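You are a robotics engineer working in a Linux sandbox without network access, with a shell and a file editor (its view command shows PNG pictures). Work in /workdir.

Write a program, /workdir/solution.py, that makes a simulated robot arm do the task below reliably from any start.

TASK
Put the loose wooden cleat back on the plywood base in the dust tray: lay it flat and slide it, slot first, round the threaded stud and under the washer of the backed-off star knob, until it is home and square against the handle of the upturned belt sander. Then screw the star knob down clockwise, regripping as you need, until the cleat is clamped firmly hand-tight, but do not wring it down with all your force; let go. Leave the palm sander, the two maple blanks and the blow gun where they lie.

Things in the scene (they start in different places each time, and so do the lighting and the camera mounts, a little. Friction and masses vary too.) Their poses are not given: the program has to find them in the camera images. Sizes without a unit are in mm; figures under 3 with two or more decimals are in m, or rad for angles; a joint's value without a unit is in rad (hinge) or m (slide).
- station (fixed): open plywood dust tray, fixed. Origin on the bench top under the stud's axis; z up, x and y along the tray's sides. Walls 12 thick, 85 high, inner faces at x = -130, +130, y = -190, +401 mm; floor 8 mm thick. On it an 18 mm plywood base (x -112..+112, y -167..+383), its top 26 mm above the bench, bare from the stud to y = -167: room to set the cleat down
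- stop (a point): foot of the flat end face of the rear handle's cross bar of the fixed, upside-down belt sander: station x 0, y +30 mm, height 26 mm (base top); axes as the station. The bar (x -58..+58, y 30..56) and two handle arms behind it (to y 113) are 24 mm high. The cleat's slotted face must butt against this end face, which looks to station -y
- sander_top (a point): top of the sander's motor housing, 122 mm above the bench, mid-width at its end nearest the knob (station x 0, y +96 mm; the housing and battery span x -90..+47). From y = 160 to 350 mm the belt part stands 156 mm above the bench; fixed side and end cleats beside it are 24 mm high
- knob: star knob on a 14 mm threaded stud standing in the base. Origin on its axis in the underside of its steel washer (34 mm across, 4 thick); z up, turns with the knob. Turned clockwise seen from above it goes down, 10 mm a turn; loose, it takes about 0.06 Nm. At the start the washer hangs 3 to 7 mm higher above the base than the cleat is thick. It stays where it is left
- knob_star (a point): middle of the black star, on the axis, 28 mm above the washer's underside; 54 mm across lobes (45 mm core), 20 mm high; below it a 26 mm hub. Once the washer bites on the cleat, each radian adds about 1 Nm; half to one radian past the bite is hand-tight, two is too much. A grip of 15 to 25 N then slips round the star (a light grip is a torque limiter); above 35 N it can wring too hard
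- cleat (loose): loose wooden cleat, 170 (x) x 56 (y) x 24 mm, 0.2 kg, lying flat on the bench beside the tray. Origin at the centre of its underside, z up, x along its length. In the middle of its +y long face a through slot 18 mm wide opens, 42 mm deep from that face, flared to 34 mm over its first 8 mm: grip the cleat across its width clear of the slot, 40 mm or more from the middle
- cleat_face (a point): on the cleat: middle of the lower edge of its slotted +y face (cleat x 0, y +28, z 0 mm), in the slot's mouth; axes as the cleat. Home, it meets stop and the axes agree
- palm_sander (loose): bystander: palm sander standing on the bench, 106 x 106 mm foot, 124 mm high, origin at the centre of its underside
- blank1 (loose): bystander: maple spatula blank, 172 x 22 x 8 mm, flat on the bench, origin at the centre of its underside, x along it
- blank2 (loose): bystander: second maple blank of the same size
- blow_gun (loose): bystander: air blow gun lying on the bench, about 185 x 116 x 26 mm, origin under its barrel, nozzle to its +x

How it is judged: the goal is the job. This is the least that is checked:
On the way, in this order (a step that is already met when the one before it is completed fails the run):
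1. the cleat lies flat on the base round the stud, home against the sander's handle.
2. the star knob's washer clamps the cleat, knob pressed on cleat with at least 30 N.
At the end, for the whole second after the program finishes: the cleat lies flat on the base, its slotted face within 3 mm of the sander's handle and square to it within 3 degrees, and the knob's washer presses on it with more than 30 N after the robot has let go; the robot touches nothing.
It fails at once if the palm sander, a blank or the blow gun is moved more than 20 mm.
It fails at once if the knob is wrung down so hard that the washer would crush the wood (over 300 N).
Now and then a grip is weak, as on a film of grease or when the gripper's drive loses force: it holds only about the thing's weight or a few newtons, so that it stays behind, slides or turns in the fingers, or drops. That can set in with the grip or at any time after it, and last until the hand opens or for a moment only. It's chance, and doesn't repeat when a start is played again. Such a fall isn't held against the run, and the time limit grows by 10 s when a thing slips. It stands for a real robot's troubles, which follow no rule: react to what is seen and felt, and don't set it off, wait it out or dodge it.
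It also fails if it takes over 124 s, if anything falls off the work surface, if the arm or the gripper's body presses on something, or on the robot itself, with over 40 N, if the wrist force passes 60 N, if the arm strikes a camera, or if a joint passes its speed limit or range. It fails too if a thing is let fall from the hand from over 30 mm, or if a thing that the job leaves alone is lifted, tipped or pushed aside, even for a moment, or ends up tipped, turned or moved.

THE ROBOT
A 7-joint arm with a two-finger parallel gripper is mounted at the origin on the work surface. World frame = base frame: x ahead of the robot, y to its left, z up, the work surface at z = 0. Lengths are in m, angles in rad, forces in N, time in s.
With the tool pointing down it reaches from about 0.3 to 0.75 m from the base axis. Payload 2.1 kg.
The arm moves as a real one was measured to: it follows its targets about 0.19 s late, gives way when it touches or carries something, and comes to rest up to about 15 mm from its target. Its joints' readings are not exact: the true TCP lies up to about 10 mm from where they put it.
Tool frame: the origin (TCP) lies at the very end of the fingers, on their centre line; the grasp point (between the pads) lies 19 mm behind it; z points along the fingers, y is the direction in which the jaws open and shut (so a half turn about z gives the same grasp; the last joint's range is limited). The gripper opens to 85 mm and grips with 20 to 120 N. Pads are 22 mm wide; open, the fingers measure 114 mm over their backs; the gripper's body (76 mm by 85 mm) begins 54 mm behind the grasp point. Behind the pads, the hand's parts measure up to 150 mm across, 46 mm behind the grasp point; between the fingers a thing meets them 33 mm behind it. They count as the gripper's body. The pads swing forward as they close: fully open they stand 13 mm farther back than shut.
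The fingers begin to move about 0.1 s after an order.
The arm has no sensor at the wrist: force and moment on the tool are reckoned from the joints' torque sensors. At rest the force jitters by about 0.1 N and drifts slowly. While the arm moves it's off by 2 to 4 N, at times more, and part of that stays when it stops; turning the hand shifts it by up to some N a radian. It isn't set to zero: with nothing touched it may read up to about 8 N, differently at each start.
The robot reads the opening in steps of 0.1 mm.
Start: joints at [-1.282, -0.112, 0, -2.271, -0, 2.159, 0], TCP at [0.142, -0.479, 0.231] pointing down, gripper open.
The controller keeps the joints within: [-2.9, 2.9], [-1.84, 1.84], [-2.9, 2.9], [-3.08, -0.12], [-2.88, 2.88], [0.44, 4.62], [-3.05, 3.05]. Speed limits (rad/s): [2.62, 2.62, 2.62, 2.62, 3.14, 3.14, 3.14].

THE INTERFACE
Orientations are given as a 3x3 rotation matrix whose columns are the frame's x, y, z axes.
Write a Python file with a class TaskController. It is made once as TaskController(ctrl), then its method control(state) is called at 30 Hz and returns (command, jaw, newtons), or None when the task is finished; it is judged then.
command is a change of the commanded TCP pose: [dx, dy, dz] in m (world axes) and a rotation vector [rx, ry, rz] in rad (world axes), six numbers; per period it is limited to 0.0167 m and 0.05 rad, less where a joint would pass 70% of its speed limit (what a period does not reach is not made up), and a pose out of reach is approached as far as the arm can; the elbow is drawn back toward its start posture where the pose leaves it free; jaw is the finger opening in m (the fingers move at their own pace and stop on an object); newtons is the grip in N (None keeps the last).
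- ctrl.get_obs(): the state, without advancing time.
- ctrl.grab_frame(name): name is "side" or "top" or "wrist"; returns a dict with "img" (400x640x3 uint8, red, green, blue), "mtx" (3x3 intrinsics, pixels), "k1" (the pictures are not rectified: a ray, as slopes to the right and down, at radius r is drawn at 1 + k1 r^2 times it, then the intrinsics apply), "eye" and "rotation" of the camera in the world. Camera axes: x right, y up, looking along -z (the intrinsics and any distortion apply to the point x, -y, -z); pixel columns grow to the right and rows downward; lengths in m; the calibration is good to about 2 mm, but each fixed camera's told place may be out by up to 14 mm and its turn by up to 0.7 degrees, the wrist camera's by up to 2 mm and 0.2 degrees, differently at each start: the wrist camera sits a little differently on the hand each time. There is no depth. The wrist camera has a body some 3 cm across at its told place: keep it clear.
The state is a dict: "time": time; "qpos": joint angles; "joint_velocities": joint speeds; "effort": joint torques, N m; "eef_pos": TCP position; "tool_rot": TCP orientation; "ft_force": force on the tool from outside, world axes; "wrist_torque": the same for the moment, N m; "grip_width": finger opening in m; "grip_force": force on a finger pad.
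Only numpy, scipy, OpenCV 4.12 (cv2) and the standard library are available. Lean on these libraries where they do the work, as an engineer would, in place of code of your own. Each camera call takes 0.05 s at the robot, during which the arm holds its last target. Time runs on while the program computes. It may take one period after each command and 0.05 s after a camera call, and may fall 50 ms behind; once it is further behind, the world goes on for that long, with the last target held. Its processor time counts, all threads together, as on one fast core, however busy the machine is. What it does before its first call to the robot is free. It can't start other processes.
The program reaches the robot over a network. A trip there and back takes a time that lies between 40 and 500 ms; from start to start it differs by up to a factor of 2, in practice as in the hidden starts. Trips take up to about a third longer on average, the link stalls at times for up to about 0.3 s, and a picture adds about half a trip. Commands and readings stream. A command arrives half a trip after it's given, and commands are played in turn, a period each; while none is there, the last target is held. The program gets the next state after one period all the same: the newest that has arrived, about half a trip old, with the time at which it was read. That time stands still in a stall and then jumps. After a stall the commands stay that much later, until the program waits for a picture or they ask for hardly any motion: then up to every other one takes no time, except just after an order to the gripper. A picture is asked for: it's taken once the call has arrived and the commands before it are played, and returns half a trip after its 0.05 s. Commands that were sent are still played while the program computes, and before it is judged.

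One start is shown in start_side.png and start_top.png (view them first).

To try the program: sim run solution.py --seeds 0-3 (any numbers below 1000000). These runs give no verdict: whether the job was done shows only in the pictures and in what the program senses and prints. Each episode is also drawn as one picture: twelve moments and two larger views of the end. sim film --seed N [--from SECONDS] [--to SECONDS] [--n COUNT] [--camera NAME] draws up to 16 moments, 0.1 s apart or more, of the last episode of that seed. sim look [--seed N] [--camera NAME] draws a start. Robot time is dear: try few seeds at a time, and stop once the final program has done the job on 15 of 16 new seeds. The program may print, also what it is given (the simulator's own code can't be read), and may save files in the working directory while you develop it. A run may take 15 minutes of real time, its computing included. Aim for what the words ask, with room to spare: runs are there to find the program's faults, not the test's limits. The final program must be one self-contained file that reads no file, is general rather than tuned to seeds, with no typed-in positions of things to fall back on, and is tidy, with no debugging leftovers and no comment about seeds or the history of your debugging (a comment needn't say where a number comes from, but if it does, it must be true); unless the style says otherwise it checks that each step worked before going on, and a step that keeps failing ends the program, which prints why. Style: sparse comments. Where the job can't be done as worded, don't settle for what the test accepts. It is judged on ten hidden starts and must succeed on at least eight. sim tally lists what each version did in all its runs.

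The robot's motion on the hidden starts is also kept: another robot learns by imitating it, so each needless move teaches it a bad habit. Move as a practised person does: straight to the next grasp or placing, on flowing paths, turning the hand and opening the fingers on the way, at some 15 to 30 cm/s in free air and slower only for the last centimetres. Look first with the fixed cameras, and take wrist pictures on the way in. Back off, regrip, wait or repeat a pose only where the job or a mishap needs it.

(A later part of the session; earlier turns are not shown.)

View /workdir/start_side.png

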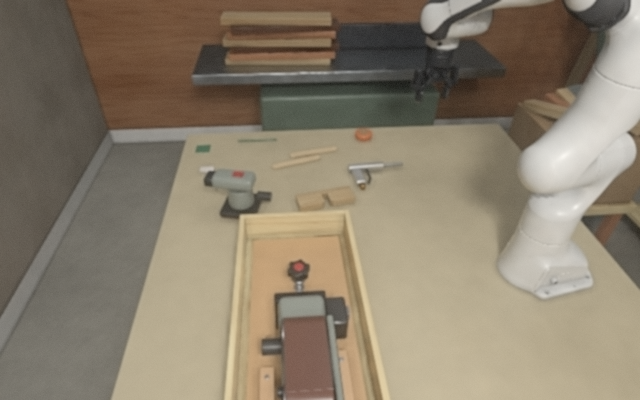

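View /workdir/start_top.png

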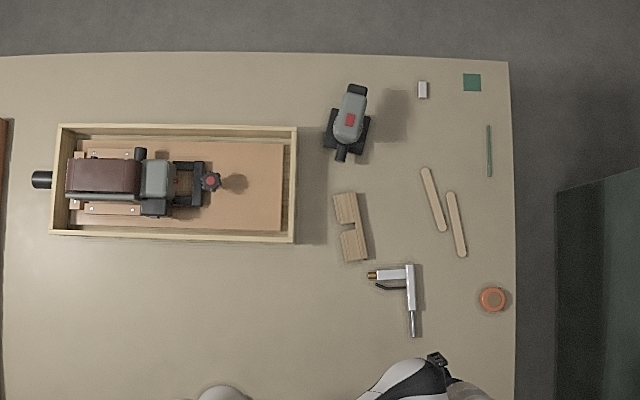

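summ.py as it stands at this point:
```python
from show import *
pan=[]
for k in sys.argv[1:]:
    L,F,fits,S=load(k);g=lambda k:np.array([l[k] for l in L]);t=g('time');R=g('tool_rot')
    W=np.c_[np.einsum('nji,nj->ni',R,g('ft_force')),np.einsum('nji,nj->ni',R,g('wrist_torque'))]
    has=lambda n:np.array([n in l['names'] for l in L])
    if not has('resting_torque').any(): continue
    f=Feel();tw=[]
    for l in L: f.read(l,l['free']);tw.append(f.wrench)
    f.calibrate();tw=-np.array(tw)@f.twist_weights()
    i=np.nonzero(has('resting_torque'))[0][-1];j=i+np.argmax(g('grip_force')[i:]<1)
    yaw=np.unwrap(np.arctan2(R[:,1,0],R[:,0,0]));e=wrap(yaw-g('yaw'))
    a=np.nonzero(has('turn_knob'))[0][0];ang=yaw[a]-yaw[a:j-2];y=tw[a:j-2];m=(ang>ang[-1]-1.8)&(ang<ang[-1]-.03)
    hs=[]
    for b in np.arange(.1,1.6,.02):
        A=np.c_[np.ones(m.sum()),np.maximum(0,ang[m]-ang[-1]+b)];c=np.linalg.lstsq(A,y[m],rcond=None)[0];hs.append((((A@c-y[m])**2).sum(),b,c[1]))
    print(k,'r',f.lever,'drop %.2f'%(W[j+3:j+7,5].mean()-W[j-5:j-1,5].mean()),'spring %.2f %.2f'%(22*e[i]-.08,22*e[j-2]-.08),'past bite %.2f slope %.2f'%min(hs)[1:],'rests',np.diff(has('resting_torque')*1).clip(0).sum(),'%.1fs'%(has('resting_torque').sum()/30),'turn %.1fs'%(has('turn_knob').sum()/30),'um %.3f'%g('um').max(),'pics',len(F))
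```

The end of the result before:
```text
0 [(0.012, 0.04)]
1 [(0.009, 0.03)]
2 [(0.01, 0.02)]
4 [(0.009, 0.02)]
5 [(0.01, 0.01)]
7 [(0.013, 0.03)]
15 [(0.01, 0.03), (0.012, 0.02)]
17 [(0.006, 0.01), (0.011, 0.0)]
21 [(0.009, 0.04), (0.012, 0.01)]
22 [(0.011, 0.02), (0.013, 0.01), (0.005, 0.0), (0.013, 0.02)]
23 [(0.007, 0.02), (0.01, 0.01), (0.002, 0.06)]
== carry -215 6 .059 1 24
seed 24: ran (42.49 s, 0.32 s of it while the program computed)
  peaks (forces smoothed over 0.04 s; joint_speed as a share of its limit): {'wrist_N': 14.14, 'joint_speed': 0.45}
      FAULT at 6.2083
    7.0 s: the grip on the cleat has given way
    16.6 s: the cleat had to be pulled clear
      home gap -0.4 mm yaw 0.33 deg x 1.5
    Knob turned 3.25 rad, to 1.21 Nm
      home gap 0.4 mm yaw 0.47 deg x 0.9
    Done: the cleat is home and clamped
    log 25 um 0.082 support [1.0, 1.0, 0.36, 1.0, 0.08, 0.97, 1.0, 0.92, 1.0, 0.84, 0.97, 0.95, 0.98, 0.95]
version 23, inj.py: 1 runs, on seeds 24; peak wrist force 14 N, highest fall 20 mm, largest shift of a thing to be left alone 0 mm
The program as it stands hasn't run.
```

```bash
cd /workdir; python3 summ.py 15 16 17 19 20 21 22 23 25; sed -n '/^# -* finding things/,$p' solution.py; awk 'length>120' solution.py
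```

```text
15 r [-0.029 -0.096 -0.058] drop 0.84 spring 0.91 0.82 past bite 0.50 slope 1.49 rests 1 0.8s turn 5.2s um 0.160 pics 8
16 r [ 0.122 -0.082 -0.112] drop 0.69 spring 0.78 0.70 past bite 0.50 slope 1.57 rests 1 0.9s turn 5.7s um 0.286 pics 10
17 r [-0.071 -0.031 -0.011] drop 0.94 spring 1.04 0.92 past bite 0.50 slope 1.53 rests 1 0.7s turn 5.6s um 0.032 pics 7
19 r [-0.157 -0.101 -0.105] drop 0.96 spring 1.00 0.88 past bite 0.48 slope 1.45 rests 1 0.7s turn 2.8s um 0.039 pics 9
20 r [-0.035  0.102  0.056] drop 0.83 spring 0.97 0.81 past bite 0.58 slope 1.30 rests 2 1.7s turn 3.9s um 0.027 pics 10
21 r [ 0.117 -0.136  0.12 ] drop 0.59 spring 0.77 0.71 past bite 0.44 slope 2.21 rests 1 0.8s turn 6.8s um 0.146 pics 7
22 r [ 0.013 -0.173 -0.025] drop 0.91 spring 0.96 0.84 past bite 0.94 slope 0.94 rests 2 1.7s turn 4.2s um 0.177 pics 14
23 r [-0.034  0.102  0.056] drop 0.96 spring 0.98 0.83 past bite 0.62 slope 1.19 rests 2 1.7s turn 4.2s um 0.053 pics 9
25 r [-0.147 -0.015  0.034] drop 1.01 spring 1.23 1.06 past bite 0.56 slope 1.30 rests 1 0.6s turn 3.6s um 0.082 pics 10
# ---------------------------------------------------------------- finding things

def find_station(view):
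    """The knob's red cap is the red spot that has the tray's rim round it."""
    spot = cv2.GaussianBlur(view.redness, (0, 0), 2.5) - cv2.GaussianBlur(view.redness, (0, 0), 6)
    rows, cols = np.nonzero(spot == cv2.dilate(spot, np.ones((15, 15))))
    caps = view.on_plane(np.c_[cols, rows][np.argsort(-spot[rows, cols])[:5]], CAP_Z)
    candidates = np.array([(x, y, 0, yaw) for x, y, _ in caps for yaw in np.radians(np.arange(-180, 180, 1.5))])
    start = view.search(RIM, candidates, view.clear)
    return view.fit(RIM, start, [0.002, 0.002, 0.002, 0.002, 0.002, 0.05], view.clear, (3, 2))


def find_cleat_on_bench(view, station):
    """The cleat is the blob of its size that is redder than the bench, or None."""
    mask = view.without(station.at(TRAY_BODY))
    wood = (view.redness > np.median(view.redness[mask > 0]) + 0.045) * mask
    best = (0.045, None)
    for contour in cv2.findContours(wood, cv2.RETR_EXTERNAL, cv2.CHAIN_APPROX_NONE)[0]:
        if len(contour) > 80:
            centre, size, angle = cv2.minAreaRect(view.on_plane(contour, THICK)[:, :2].astype(np.float32))
            misfit = abs(max(size) - 0.175) + 1.5 * abs(min(size) - 0.061)
            if misfit < best[0]:
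                best = (misfit, Pose.flat(*centre, station.pos[2], np.radians(angle + 90 * (size[0] < size[1]))))
    if best[1] is None:
        return None
    near = grid(best[1], (0.008, 0.002), (0.008, 0.002), (0, 1), (0.06, 0.03))
    return view.search(CLEAT_TOP, np.vstack([near, near + [0, 0, 0, np.pi]]), view.clear, 1.0)


def find_grey_things(view):
    """Points on the palm sander and the blow gun, at the height where the fingers would meet them."""
    grey = (view.warmth < np.percentile(view.warmth, 65) / 2).astype(np.uint8)
    rows, cols = np.nonzero(cv2.morphologyEx(grey, cv2.MORPH_OPEN, np.ones((3, 3))))
    return view.on_plane(np.c_[cols, rows], 0.05)


def fit_cleat(view, candidates, mask, blur=1.5):
    start = view.search(CLEAT_TOP, candidates, mask, blur)
    sigma = [0.01, 0.01, 0.005, 0.003, 0.003, 0.1]
    return view.fit(cleat_edges(start.local(view.camera.pos)), start, sigma, mask)


def find_fallen_cleat(view, station, middle):
    bench = grid(middle, (0.102, 0.006), (0.21, 0.006), (0, 1), (np.pi, 0.08))
    bench = bench[station.local(bench[:, :3])[:, 1] < -0.225]
    base = grid(station.times(Pose.flat(0, -0.08, BASE_Z)), (0.066, 0.006), (0.084, 0.006), (0, 1), (np.pi, 0.08))
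    on_base = view.without(station.at(KNOB_BODY)) > view.without(station.at(box(-0.108, 0.108, -0.163, 0.03, BASE_Z, 0.05)))
    for x0, x1, y0, y1 in ((-0.112, -0.112, -0.167, 0.1), (0.112, 0.112, -0.167, 0.1), (-0.112, 0.112, -0.167, -0.167)):
        on_base &= view.without(station.at(box(x0 - 0.004, x1 + 0.004, y0 - 0.004, y1 + 0.004, BASE_Z, BASE_Z))) > 0
    fits = []
    for places, mask in ((bench, view.without(station.at(TRAY_BODY))), (base, on_base.astype(np.uint8))):
        near = grid(view.search(CLEAT_TOP, places, mask, 2.5), (0.008, 0.002), (0.008, 0.002), (0, 1), (0.08, 0.02))
        fits.append(fit_cleat(view, np.vstack([near, near + [0, 0, 0, np.pi]]), mask))
    return max(fits, key=lambda fit: fit[1])


def fit_station(view, guess, mask, reach):
    near = grid(guess, (reach, 0.002), (reach, 0.002), (reach / 3, reach / 3), (0.012, 0.012))
    edges = station_edges(guess.local(view.camera.pos))
    start = view.search(edges[::2], near, mask)
    return view.fit(edges, start, [0.005, 0.005, 0.005, 0.003, 0.003, 0.02], mask, (4, 3, 2))


def lobe_yaw(view, station):
    turns = grid(station, (0, 1), (0, 1), (0.006, 0.001), (LOBE / 2, 0.03))
    return view.search(STAR, turns, view.clear, 1.0).yaw


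# ---------------------------------------------------------------- the arm

def kinematics(q):
    """TCP pose, Jacobian at the TCP and Jacobian at the flange."""
    frame, frames = np.eye(4), []
    for (a, d, sa), angle in zip(LINKS, q):
        ca, c, s = 1 - abs(sa), np.cos(angle), np.sin(angle)
        frame = frame @ [[c, -s, 0, a], [s * ca, c * ca, -sa, -d * sa], [s * sa, c * sa, ca, d * ca], [0, 0, 0, 1]]
        frames.append(frame)
    axes, origins = np.array(frames)[:, :3, 2], np.array(frames)[:, :3, 3]
    tcp = Pose(origins[-1] + LINK7 * axes[-1], frame[:3, :3])
    return tcp, *(np.vstack([np.cross(axes, point - origins).T, axes.T]) for point in (tcp.pos, tcp.at([0, 0, -FLANGE])))


class Servo:
    """Turns wanted poses into commands, leading each joint by what its friction holds back."""

    def __init__(self, state):
        self.q = np.array(state["qpos"], float)
        self.sent = Pose(np.array(state["eef_pos"]), np.array(state["tool_rot"]))
        self.drag, self.lead = np.zeros(7), np.zeros(6)

    def command(self, wanted):
        tcp, jacobian, at_flange = kinematics(self.q)
        inverse = np.linalg.pinv(jacobian)
        step = inverse @ tcp.error_to(wanted) - ELBOW_PULL * self.q[2] * (np.eye(7) - inverse @ jacobian)[:, 2]
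        self.q += step
        self.drag = np.clip(self.drag + step / 0.002, -1, 1)
        stiffness = JOINT_STIFFNESS + at_flange.T @ TOOL_STIFFNESS @ at_flange
        self.lead += 0.3 * (jacobian @ np.linalg.solve(stiffness, JOINT_FRICTION * self.drag) - self.lead)
        command = self.sent.error_to(wanted.shifted(self.lead))
        for part, limit in ((command[:3], 0.016), (command[3:], 0.049)):
            part *= limit / max(np.linalg.norm(part), limit)
        self.sent = self.sent.shifted(command)
        return command


class Feel:
    """Wrist readings in tool axes, less the hand's inertia. Their error acts like a force on a lever."""

    def __init__(self):
        self.recent, self.free = deque(maxlen=5), []
        self.wrench, self.acceleration = np.zeros(6), np.zeros(3)
        self.lever, self.bias = np.zeros(3), np.zeros(3)
        self.smooth = False

    def read(self, state, in_free_air):
        if self.recent and state["time"] <= self.recent[-1][0]:
            return
        rot = np.array(state["tool_rot"])
        twist = kinematics(state["qpos"])[2] @ state["joint_velocities"]
        velocity = twist[:3] + np.cross(twist[3:], rot @ HAND_CENTRE)
        self.recent.append((state["time"], velocity, np.r_[state["ft_force"] @ rot, state["wrist_torque"] @ rot]))
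        times, velocities, wrenches = map(np.array, zip(*self.recent))
        self.smooth = len(times) == 5 and np.diff(times).max() < 0.11
        self.acceleration = (velocity - velocities[0]) @ rot / max(np.ptp(times), 0.03)
        inertia = -HAND_MASS * self.acceleration
        self.wrench = wrenches.mean(0) - np.r_[inertia, np.cross(HAND_CENTRE, inertia)]
        if in_free_air and self.smooth:
            self.free.append(self.wrench)

    def calibrate(self):
        """Learn the lever from what was read in free air."""
        free = np.array(self.free)
        rows = [np.c_[-skew(force), np.eye(3)] for force in free[:, :3]] + [np.c_[np.zeros((3, 3)), np.eye(3)]]
        fit = np.linalg.lstsq(np.vstack(rows), np.r_[free[:, 3:].ravel(), 0, 0, 0], rcond=None)[0]
        self.lever, self.bias = fit[:3], fit[3:]

    def unexplained_moment(self, masses, centre):
        """The tilting moment that no load in this range of masses, centred here in the tool frame, accounts for."""
        felt = (self.wrench[3:] - np.cross(self.lever, self.wrench[:3]) - self.bias)[:2]
        per_kg = np.cross(centre + [0, 0, FLANGE] - self.lever, [0, 0, 9.81] - self.acceleration)[:2]
        return np.linalg.norm(felt - per_kg * np.clip(felt @ per_kg / (per_kg @ per_kg), *masses))

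    def twist_weights(self):
        """Weights on the wrench that best give the true moment about the tool's axis while a knob is held."""
        error = np.vstack([np.eye(3), skew(self.lever)]) * 3.0
        contact = np.vstack([np.eye(3), skew([0, 0, FLANGE])]) * 2.0
        cov = error @ error.T + contact @ contact.T + np.diag([0.1, 0.1, 0.1, 0.6, 0.6, 0.03]) ** 2
        return np.r_[-np.linalg.solve(cov[:5, :5], cov[:5, 5]), 1]


class Stroke:
    """What is felt during one clockwise turn of the knob."""

    def __init__(self, state, weights, yaw, z):
        self.weights, self.first_yaw, self.first_z = weights, yaw, z
        self.hand, self.width = yaw, state["grip_width"]
        self.angles, self.moments = [], []

    def read(self, state, wrench):
        if state["grip_force"] < 6 or state["grip_width"] > self.width + 0.002:
            raise Mishap("the fingers slip round the star")
        self.width = min(self.width, state["grip_width"])
        self.hand += wrap(Pose(None, np.array(state["tool_rot"])).yaw - self.hand)
        self.angles.append(self.first_yaw - self.hand)
        self.moments.append(-self.weights @ wrench)

    def forget(self):
        del self.angles[:-3], self.moments[:-3]

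    def torque(self):
        """How far the moment has risen since about a radian ago; the sensors drift too much to look farther back."""
        angles = np.array(self.angles)
        if len(angles) < 2 or angles[-1] < angles[0] + 0.003:
            return 0.0
        newest = np.count_nonzero(angles < max(angles[-1] - 0.7, angles[0] + 0.003))
        oldest = min(newest - 1, np.count_nonzero(angles < angles[-1] - 1.3))
        return self.moments[-1] - np.median(self.moments[oldest:newest])


def bearing(pos):
    return np.arctan2(pos[1], pos[0])


def hand_yaw(pos, yaw, period=2 * np.pi):
    """The nearest to a heading that the last joint's range allows at a place."""
    return bearing(pos) + np.clip(wrap(yaw - bearing(pos), period), -WRIST_RANGE, WRIST_RANGE)


def smooth_path(start, legs):
    """One (x, y, z, yaw) a period along straight legs of (pos, yaw, speed), with the corners rounded."""
    points, times = [start], [0.0]
    for pos, yaw, speed in legs:
        point = np.r_[pos, yaw]
        change = point - points[-1]
        times.append(times[-1] + max(np.linalg.norm(change[:3]) / speed, abs(change[3]) / TURN, 1e-3))
        points.append(point)
    window = np.hanning(15)[1:-1]
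    ticks = np.arange(1 - len(window), times[-1] * RATE + len(window)) / RATE
    return np.column_stack([np.convolve(np.interp(ticks, times, axis), window / window.sum(), "valid")
                            for axis in np.transpose(points)])[1:]


# ---------------------------------------------------------------- the job

class TaskController:
    def __init__(self, ctrl):
        self.ctrl, self.state = ctrl, ctrl.get_obs()
        self.servo, self.feel = Servo(self.state), Feel()
        self.pos, self.yaw = self.servo.sent.pos.copy(), self.servo.sent.yaw
        self.jaw, self.newtons = OPEN, CLEAT_GRIP
        self.station = self.cleat = self.cleat_origin = self.grey = self.held = self.lobe = self.stroke = None
        self.slack, self.run_ahead = 0.003 / PITCH, 0.42
        self.steps = self.job()

    def control(self, state):
        self.state = state
        self.feel.read(state, self.jaw == OPEN and self.tcp.pos[2] > CAP_Z)
        try:
            next(self.steps)
        except StopIteration:
            return None
        except Failure as failure:
            print(f"Stopped: {failure}")
            return None
        return self.servo.command(self.wanted), self.jaw, self.newtons

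    def job(self):
        self.survey()
        yield from self.retry(self.place_cleat, self.set_cleat_down)
        yield from self.retry(self.screw_down, self.regrip_knob)
        yield from self.leave()

    def retry(self, step, recover):
        for _ in range(TRIES):
            try:
                return (yield from step())
            except Mishap as mishap:
                print(f"{self.state['time']:.1f} s: {mishap}")
                yield from recover()
        raise Failure(f"{step.__name__} failed {TRIES} times")

    # motion

    @property
    def tcp(self):
        return Pose(np.array(self.state["eef_pos"]), np.array(self.state["tool_rot"]))

    @property
    def wanted(self):
        return Pose(self.pos, rot_z(self.yaw) @ DOWN)

    def make_up_shortfall(self):
        """What the arm's limits cut from a command is lost, so it is ordered again."""
        yield from self.settle()
        self.servo.sent = self.servo.sent.shifted(self.wanted.error_to(self.tcp))
        yield from self.wait(lambda: False, 1.0)

    def move(self, *legs, stop=lambda: False):
        """Follow the legs; False if told to stop on the way."""
        for point in smooth_path(np.r_[self.pos, self.yaw], legs):
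            self.pos, self.yaw = point[:3], point[3]
            yield
            if stop():
                return False
        return True

    def wait(self, done, seconds):
        for _ in range(round(seconds * RATE)):
            if done():
                return True
            yield
        return False

    def settle(self):
        yield from self.wait(lambda: False, 0.3)
        yield from self.wait(lambda: np.abs(self.state["joint_velocities"]).max() < 0.03, 1.5)

    def close(self, newtons, narrowest, widest):
        firm = lambda: self.state["grip_force"] > 0.5 * newtons
        for _ in range(2):
            self.jaw, self.newtons = narrowest - 0.01, newtons
            yield from self.wait(lambda: firm() or self.state["grip_width"] < narrowest, 1.5)
            if not narrowest < self.state["grip_width"] < widest:
                break
            if firm():
                return
            yield from self.release()
        raise Mishap(f"no firm grip ({1000 * self.state['grip_width']:.1f} mm, {self.state['grip_force']:.0f} N)")

    def release(self):
        self.jaw, self.held = OPEN, None
        if not (yield from self.wait(lambda: self.state["grip_width"] > 0.062, 2.5)):
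            raise Failure("the fingers do not open")

    def rise(self, z):
        """A leg straight up to a height, or none if the hand is there already."""
< truncated lines 306-359 >
...self.rise(CARRY_Z), (above, hand_yaw(above, middle.yaw), FAST))
        self.cleat, support = find_fallen_cleat(self.wrist_view(), self.station, middle)
        if support < SEEN:
            raise Failure("the cleat is not to be seen lying flat")

    def look_at_hold(self):
        """Measure how the cleat sits in the fingers; gives the picture and the cleat's pose in it."""
        if self.hand_empty():
            raise Mishap("the cleat has left the fingers")
        view = self.wrist_view()
        start = view.tool.times(self.held)
        sigma = [0.003, 0.003, 0.002, 0.005, 0.02, 0.03]
        cleat, support = view.fit(cleat_edges(start.local(view.camera.pos)), start, sigma,
                                  view.without(self.station.at(KNOB_BODY)), (8, 5, 3, 2))
        yield
        if self.grip_weak():
            raise Mishap("the grip on the cleat has given way")
        if support < SEEN or np.linalg.norm(start.error_to(cleat)[3:5]) > 0.09:
            raise Mishap("the cleat has slipped in the fingers")
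        self.held = view.tool.inverse().times(cleat)
        return view, cleat

    def check_home(self, view, most_gap):
        """Check the cleat against the station as both show in one picture; gives the station's pose in it."""
        seen = self.refit_station(view, self.cleat, 0.006)
        mask = view.without(seen.at(KNOB_BODY))
        near = grid(seen.times(Pose.flat(0, -0.004, BASE_Z)), (0.008, 0.002), (0.01, 0.001), (0, 1), (0.09, 0.015))
        rough = seen.inverse().times(view.search(CLEAT_TOP, near, mask, 1.0))
        start = seen.times(Pose.flat(*rough.pos[:2], BASE_Z, rough.yaw))
        sigma = [0.003, 0.003, 1e-4, 1e-4, 1e-4, 0.02]
        cleat, support = view.fit(cleat_edges(start.local(view.camera.pos)), start, sigma, mask, (3, 2))
        if support < FAINT:
            raise Mishap("the cleat is not to be seen at the handle")
        self.cleat, lying = cleat.levelled(), seen.inverse().times(cleat)
        gap = HOME_Y - lying.pos[1]
        if gap > most_gap or abs(lying.yaw) > np.radians(2):
            raise Mishap(f"the cleat is not home (gap {1000 * gap:.1f} mm, {np.degrees(lying.yaw):.1f} deg)")
        return seen

    # the cleat

    def place_cleat(self):
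        if self.cleat is None:
            yield from self.search_for_cleat()
        yield from self.look_at_cleat()
        grip = self.free_grip()
        if grip is None:
            yield from self.pull_clear()
            raise Mishap("the cleat had to be pulled clear")
        yield from self.grasp_cleat(grip)
        lying = self.station.inverse().times(self.cleat)
        if self.in_tray(self.cleat.pos) and abs(lying.yaw) < 0.5:
            yield from self.look_at_hold()
            legs = self.line_up(lying)
        else:
            yield from self.carry()
            legs = [self.cleat_leg(0, -0.072, BASE_Z + 0.02, NEAR), self.cleat_leg(0, -0.062, BASE_Z, 0.04)]
        if self.held.inverse().pos[0] < MIN_END_GRIP:
            yield from self.shift_grip(legs)
            legs = []
        yield from self.slide_home(legs)
        yield from self.look_at_knob()

    def free_grip(self):
        """The place nearest the cleat's end where the hand clears the bystanders and the tray's walls, or None."""
        grey = self.cleat.local(self.grey)
        walls = self.cleat.local(self.station.at(rim_edges(0.005)[:, :3]))
        if self.in_tray(self.cleat.pos):
            keep_out = [(walls, 0.023, 0.06)]
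        else:
            keep_out = [(grey, 0.027, 0.062), (walls, 0.023, 0.076), (walls, 0.041, 0.045)]
        for grip in (END_GRIP, 0.062, 0.052, 0.042):
            if not any(np.any(np.all(np.abs(points[:, :2] - [grip, 0]) < half, axis=1)) for points, *half in keep_out):
                return grip
        return None

    def pull_clear(self):
        """With the shut fingertips in its slot, draw a fallen cleat back toward the place it was taken from."""
        way = (self.cleat_origin - self.cleat.pos) * [1, 1, 0]
        if self.in_tray(self.cleat.pos) or np.linalg.norm(way) < 0.03:
            raise Failure("there is no room for the fingers round the cleat")
        way *= min(0.8, 0.075 / np.linalg.norm(way))
        hook = self.cleat.at([0, -0.001, THICK - 0.009])
        yaw = hand_yaw(hook, self.cleat.yaw + np.pi / 2, np.pi)
        self.jaw = 0.0
        yield from self.move((hook + [0, 0, 0.095], yaw, NEAR), (hook + [0, 0, 0.02], yaw, NEAR), (hook, yaw, 0.03),
                             (hook + way, yaw, SLOW), (hook + way + [0, 0, 0.03], yaw, 0.1))
        self.cleat, self.jaw = Pose(self.cleat.pos + way, self.cleat.rot), OPEN

    def grasp_cleat(self, grip):
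        target = self.cleat.at([grip, 0, 0])
        yaw = hand_yaw(target, self.cleat.yaw)
        legs = [(target + [0, 0, z], yaw, speed) for z, speed in ((0.08, 0.2), (0.012, NEAR), (0, SLOW))]
        yield from self.move(*(leg for leg in legs if leg[0][2] < self.pos[2] + 0.006))
        yield from self.close(CLEAT_GRIP, 0.051, 0.059)
        self.held = Pose(np.array([-grip, 0, self.tcp.pos[2] - self.cleat.pos[2]]), DOWN)

    def cleat_leg(self, x, y, z, speed, yaw=0.0):
        """The leg that brings the held cleat to a place in the station."""
        hand = self.held.inverse()
        cleat = self.station.times(Pose.flat(x, y, z, yaw))
        pos = cleat.at(hand.pos)
        return pos, hand_yaw(pos, cleat.yaw + hand.yaw), speed

    def hand_empty(self):
        return self.state["grip_width"] < 0.05

    def grip_weak(self):
        return self.hand_empty() or self.state["grip_force"] < 0.3 * CLEAT_GRIP

    def held_cleat_on_base(self):
        cleat = self.tcp.times(self.held)
        return Pose.flat(*cleat.pos[:2], self.station.pos[2] + BASE_Z, cleat.yaw)

    def carry_legs(self):
        """Up, over the wall and down to a place in front of the knob; higher if the way leads over a bystander."""
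        hover, yaw, _ = self.cleat_leg(0, -0.082, CARRY_Z - 0.005, FAST)
        along = lambda share, z: np.r_[(self.pos + share * (hover - self.pos))[:2], self.station.pos[2] + z]
        way = np.array([along(share, 0)[:2] for share in np.linspace(0, 1, 30)])
        clear = abs(yaw - self.yaw) < 0.8 and cdist(way, self.grey[:, :2]).min() > 0.02
        z = CARRY_Z + 0.004 if clear else LOOK_Z + 0.005
        return [(along(0, z - 0.034), self.yaw, NEAR), (along(0.08, z), self.yaw, 0.2),
                (along(0.75, z), yaw, FAST), (hover, yaw, 0.18)]

    def carry(self):
        self.feel.calibrate()
        legs, airborne = self.carry_legs(), self.tcp.pos[2] + 0.025
        doubts = deque([False], maxlen=5)

        def feels_wrong():
            doubts.append(self.feel.smooth and self.tcp.pos[2] > airborne
                          and self.feel.unexplained_moment(CLEAT_MASS, self.held.pos) > 0.06)
            return self.grip_weak() or all(doubts)

        if not (yield from self.move(*legs, stop=feels_wrong)):
            yield from self.look_at_hold()
            left = lambda pos: np.linalg.norm((legs[-1][0] - pos)[:2])
            ahead = [leg for leg in legs[:-1] if left(leg[0]) < left(self.pos)]
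            yield from self.move(*ahead, legs[-1], stop=self.grip_weak)
        view, cleat = yield from self.look_at_hold()
        self.station = self.refit_station(view, cleat, 0.012).levelled()
        self.lobe = lobe_yaw(view, self.station)

    def line_up(self, lying):
        """Legs that drag a cleat lying on the base in front of the stud, unless its slot is round it already."""
        stud = lying.local(np.zeros(3))
        if abs(stud[0]) < 0.008 and stud[1] < 0.04:
            return []
        return [self.cleat_leg(lying.pos[0], min(lying.pos[1], -0.065), BASE_Z, 0.08, lying.yaw),
                self.cleat_leg(0, -0.064, BASE_Z, 0.08)]

    def push(self, legs):
        start = self.feel.wrench[:3]
        blocked = lambda: np.linalg.norm(self.feel.wrench[:3] - start) > 18
        if not (yield from self.move(*legs, stop=lambda: self.hand_empty() or blocked())):
            raise Mishap("the cleat jams" if blocked() else "the cleat has left the fingers")
        yield from self.settle()
        self.cleat = self.held_cleat_on_base()

    def shift_grip(self, legs):
        yield from self.push(legs)
        yield from self.release()
        yield from self.grasp_cleat(END_GRIP)
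        yield from self.look_at_hold()

    def slide_home(self, legs):
        """Ordering the cleat a little into the base and past the handle lets the arm's spring press it there."""
        y = -np.inf if legs else self.station.local(self.held_cleat_on_base().pos)[1]
        legs = legs + [self.cleat_leg(0, to, BASE_Z - 0.002, SLOW) for to in (-0.052, -0.008) if to > y]
        yield from self.push(legs + [self.cleat_leg(0, HOME_Y + 0.010, BASE_Z - 0.002, 0.035)])
        short = HOME_Y - self.station.local(self.cleat.pos)[1]
        if short > 0.006:
            raise Mishap(f"the cleat stopped {1000 * short:.0f} mm short")
        yield from self.release()

    def set_cleat_down(self):
        """Lower a cleat that is still in the fingers onto the base, or back where it was taken from."""
        if self.held is not None and not self.hand_empty():
            yield from self.settle()
            # A cleat that hangs down outside the wall holds the hand back there, whatever was ordered.
            if self.in_tray(self.tcp.pos):
                high = self.station.local(self.tcp.pos)[2] > BASE_Z + 0.025
                self.cleat = self.station.times(Pose.flat(0, -0.09, BASE_Z)) if high else self.held_cleat_on_base()
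            self.newtons = LIGHT_GRIP
            target = self.cleat.at(self.held.inverse().pos + [0, 0, 0.002])
            yaw = hand_yaw(target, self.cleat.yaw)
            yield from self.move((np.r_[target[:2], self.pos[2]], yaw, NEAR), (target, yaw, 0.1), stop=self.hand_empty)
        if self.held is not None and self.hand_empty():
            if np.linalg.norm((self.tcp.times(self.held).pos - self.cleat.pos)[:2]) > 0.06:
                self.cleat = None
        yield from self.release()

    # the knob

    def wound_up(self):
        """A yaw from which one clockwise stroke can close the widest gap under the washer."""
        return bearing(self.station.pos) + WRIST_RANGE - LOBE / 2

    def star_yaw(self, near):
        """The hand's yaw nearest to a given one at which each pad lies across two lobes."""
        return near + wrap(self.lobe - near, LOBE)

    def look_at_knob(self):
        yaw = self.wound_up() if self.lobe is None else self.star_yaw(self.wound_up())
        self.pos = (self.pos + self.tcp.pos) / 2  # ease off the push on the handle
        yield from self.move(*self.rise(self.station.pos[2] + CAP_Z + 0.012), (self.station.at([0, 0, 0.115]), yaw, FAST))
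        view = self.wrist_view()
        seen = self.check_home(view, 0.0018)
        self.lobe = lobe_yaw(view, seen)
        # Seen from two opposite sides, the wrist camera's own offset cancels.
        self.station = Pose((self.station.pos + seen.pos) / 2, self.station.rot)

    def screw_down(self):
        yaw = self.star_yaw(self.yaw)
        if yaw > bearing(self.station.pos) + WRIST_RANGE + 0.1:
            yaw -= LOBE
        target = self.station.at([0, 0, STAR_Z - 0.019])
        yield from self.move((target + [0, 0, 0.035], yaw, NEAR), (target, yaw, 0.1))
        yield from self.close(LIGHT_GRIP, 0.044, 0.057)
        self.feel.calibrate()
        self.stroke = Stroke(self.state, self.feel.twist_weights(), self.yaw, self.pos[2])
        last_yaw = bearing(self.station.pos) - WRIST_RANGE
        goal = last_yaw
        for _ in range(TRIES):
            yield from self.turn_knob(goal)
            torque = yield from self.resting_torque()
            if torque > 0.55:
                print(f"Knob turned {self.stroke.angles[-1]:.2f} rad, to {torque:.2f} Nm")
                return
            if self.yaw <= last_yaw:
                raise Mishap("the wrist is at the end of its turn")
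            goal = max(last_yaw, self.yaw - (HAND_TIGHT - torque)) if torque > BITE else last_yaw
            self.stroke.forget()
        raise Mishap("the knob does not get tight")

    def turn_knob(self, goal):
        """Turn clockwise to a goal, or only until the washer's bite will have made the knob hand-tight."""
        stroke, speed = self.stroke, 0.0
        free_until = stroke.first_yaw - self.slack
        while self.yaw > goal:
            torque = stroke.torque()
            if torque > BITE and stroke.hand < free_until:
                goal = max(goal, min(self.yaw, stroke.hand - (HAND_TIGHT - 0.1 - torque)))
            # The order never runs far ahead of the hand, however late the readings are.
            room = self.yaw - min(stroke.hand, free_until) + self.run_ahead
            speed = max(0.0, min(1.3, speed + 0.12, 6 * room, np.sqrt(12 * (self.yaw - goal))))
            self.yaw = max(self.yaw - speed / RATE, goal)
            give = 0.04 * (self.tcp.pos - self.pos)[:2]
            self.pos = np.r_[self.pos[:2] + give, stroke.first_z + PITCH * (self.yaw - stroke.first_yaw)]
            yield
            stroke.read(self.state, self.feel.wrench)

    def resting_torque(self):
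        """At rest the wrist's spring gives the torque, free of the sensors' drift."""
        stroke, fresh = self.stroke, []
        for tick in range(4 * RATE):
            before = self.state["time"]
            yield
            stroke.read(self.state, self.feel.wrench)
            if self.state["time"] > before and tick > 0.3 * RATE:
                fresh.append(stroke.hand)
            torque = TWIST_STIFFNESS * (stroke.hand - self.yaw) - 0.08
            needed = 4 if stroke.torque() > BITE and torque < 1.3 else 20
            if len(fresh) >= needed and np.ptp(fresh[-needed:]) < 0.0012 * needed:
                return torque
        raise Mishap("the hand does not come to rest on the knob")

    def regrip_knob(self):
        self.lobe, self.slack, self.run_ahead = None, 0.0, 0.3
        yield from self.release()
        try:
            yield from self.look_at_knob()
        except Mishap as mishap:
            raise Failure(mishap) from None

    def leave(self):
        yield from self.release()
        yield from self.move(*self.rise(LOOK_Z))
        try:
            self.check_home(self.wrist_view(), 0.0028)
        except Mishap as mishap:
            raise Failure(mishap) from None
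        print("Done: the cleat is home and clamped")
        return start.shifted(x * sigma), min(good[part].sum() / max(part.sum(), 6) for part in (lengthwise, ~lengthwise))
    on_base = view.without(station.at(KNOB_BODY)) > view.without(station.at(box(-0.108, 0.108, -0.163, 0.03, BASE_Z, 0.05)))
    return tcp, *(np.vstack([np.cross(axes, point - origins).T, axes.T]) for point in (tcp.pos, tcp.at([0, 0, -FLANGE])))
        yield from self.move(*self.rise(self.station.pos[2] + CAP_Z + 0.012), (self.station.at([0, 0, 0.115]), yaw, FAST))
```

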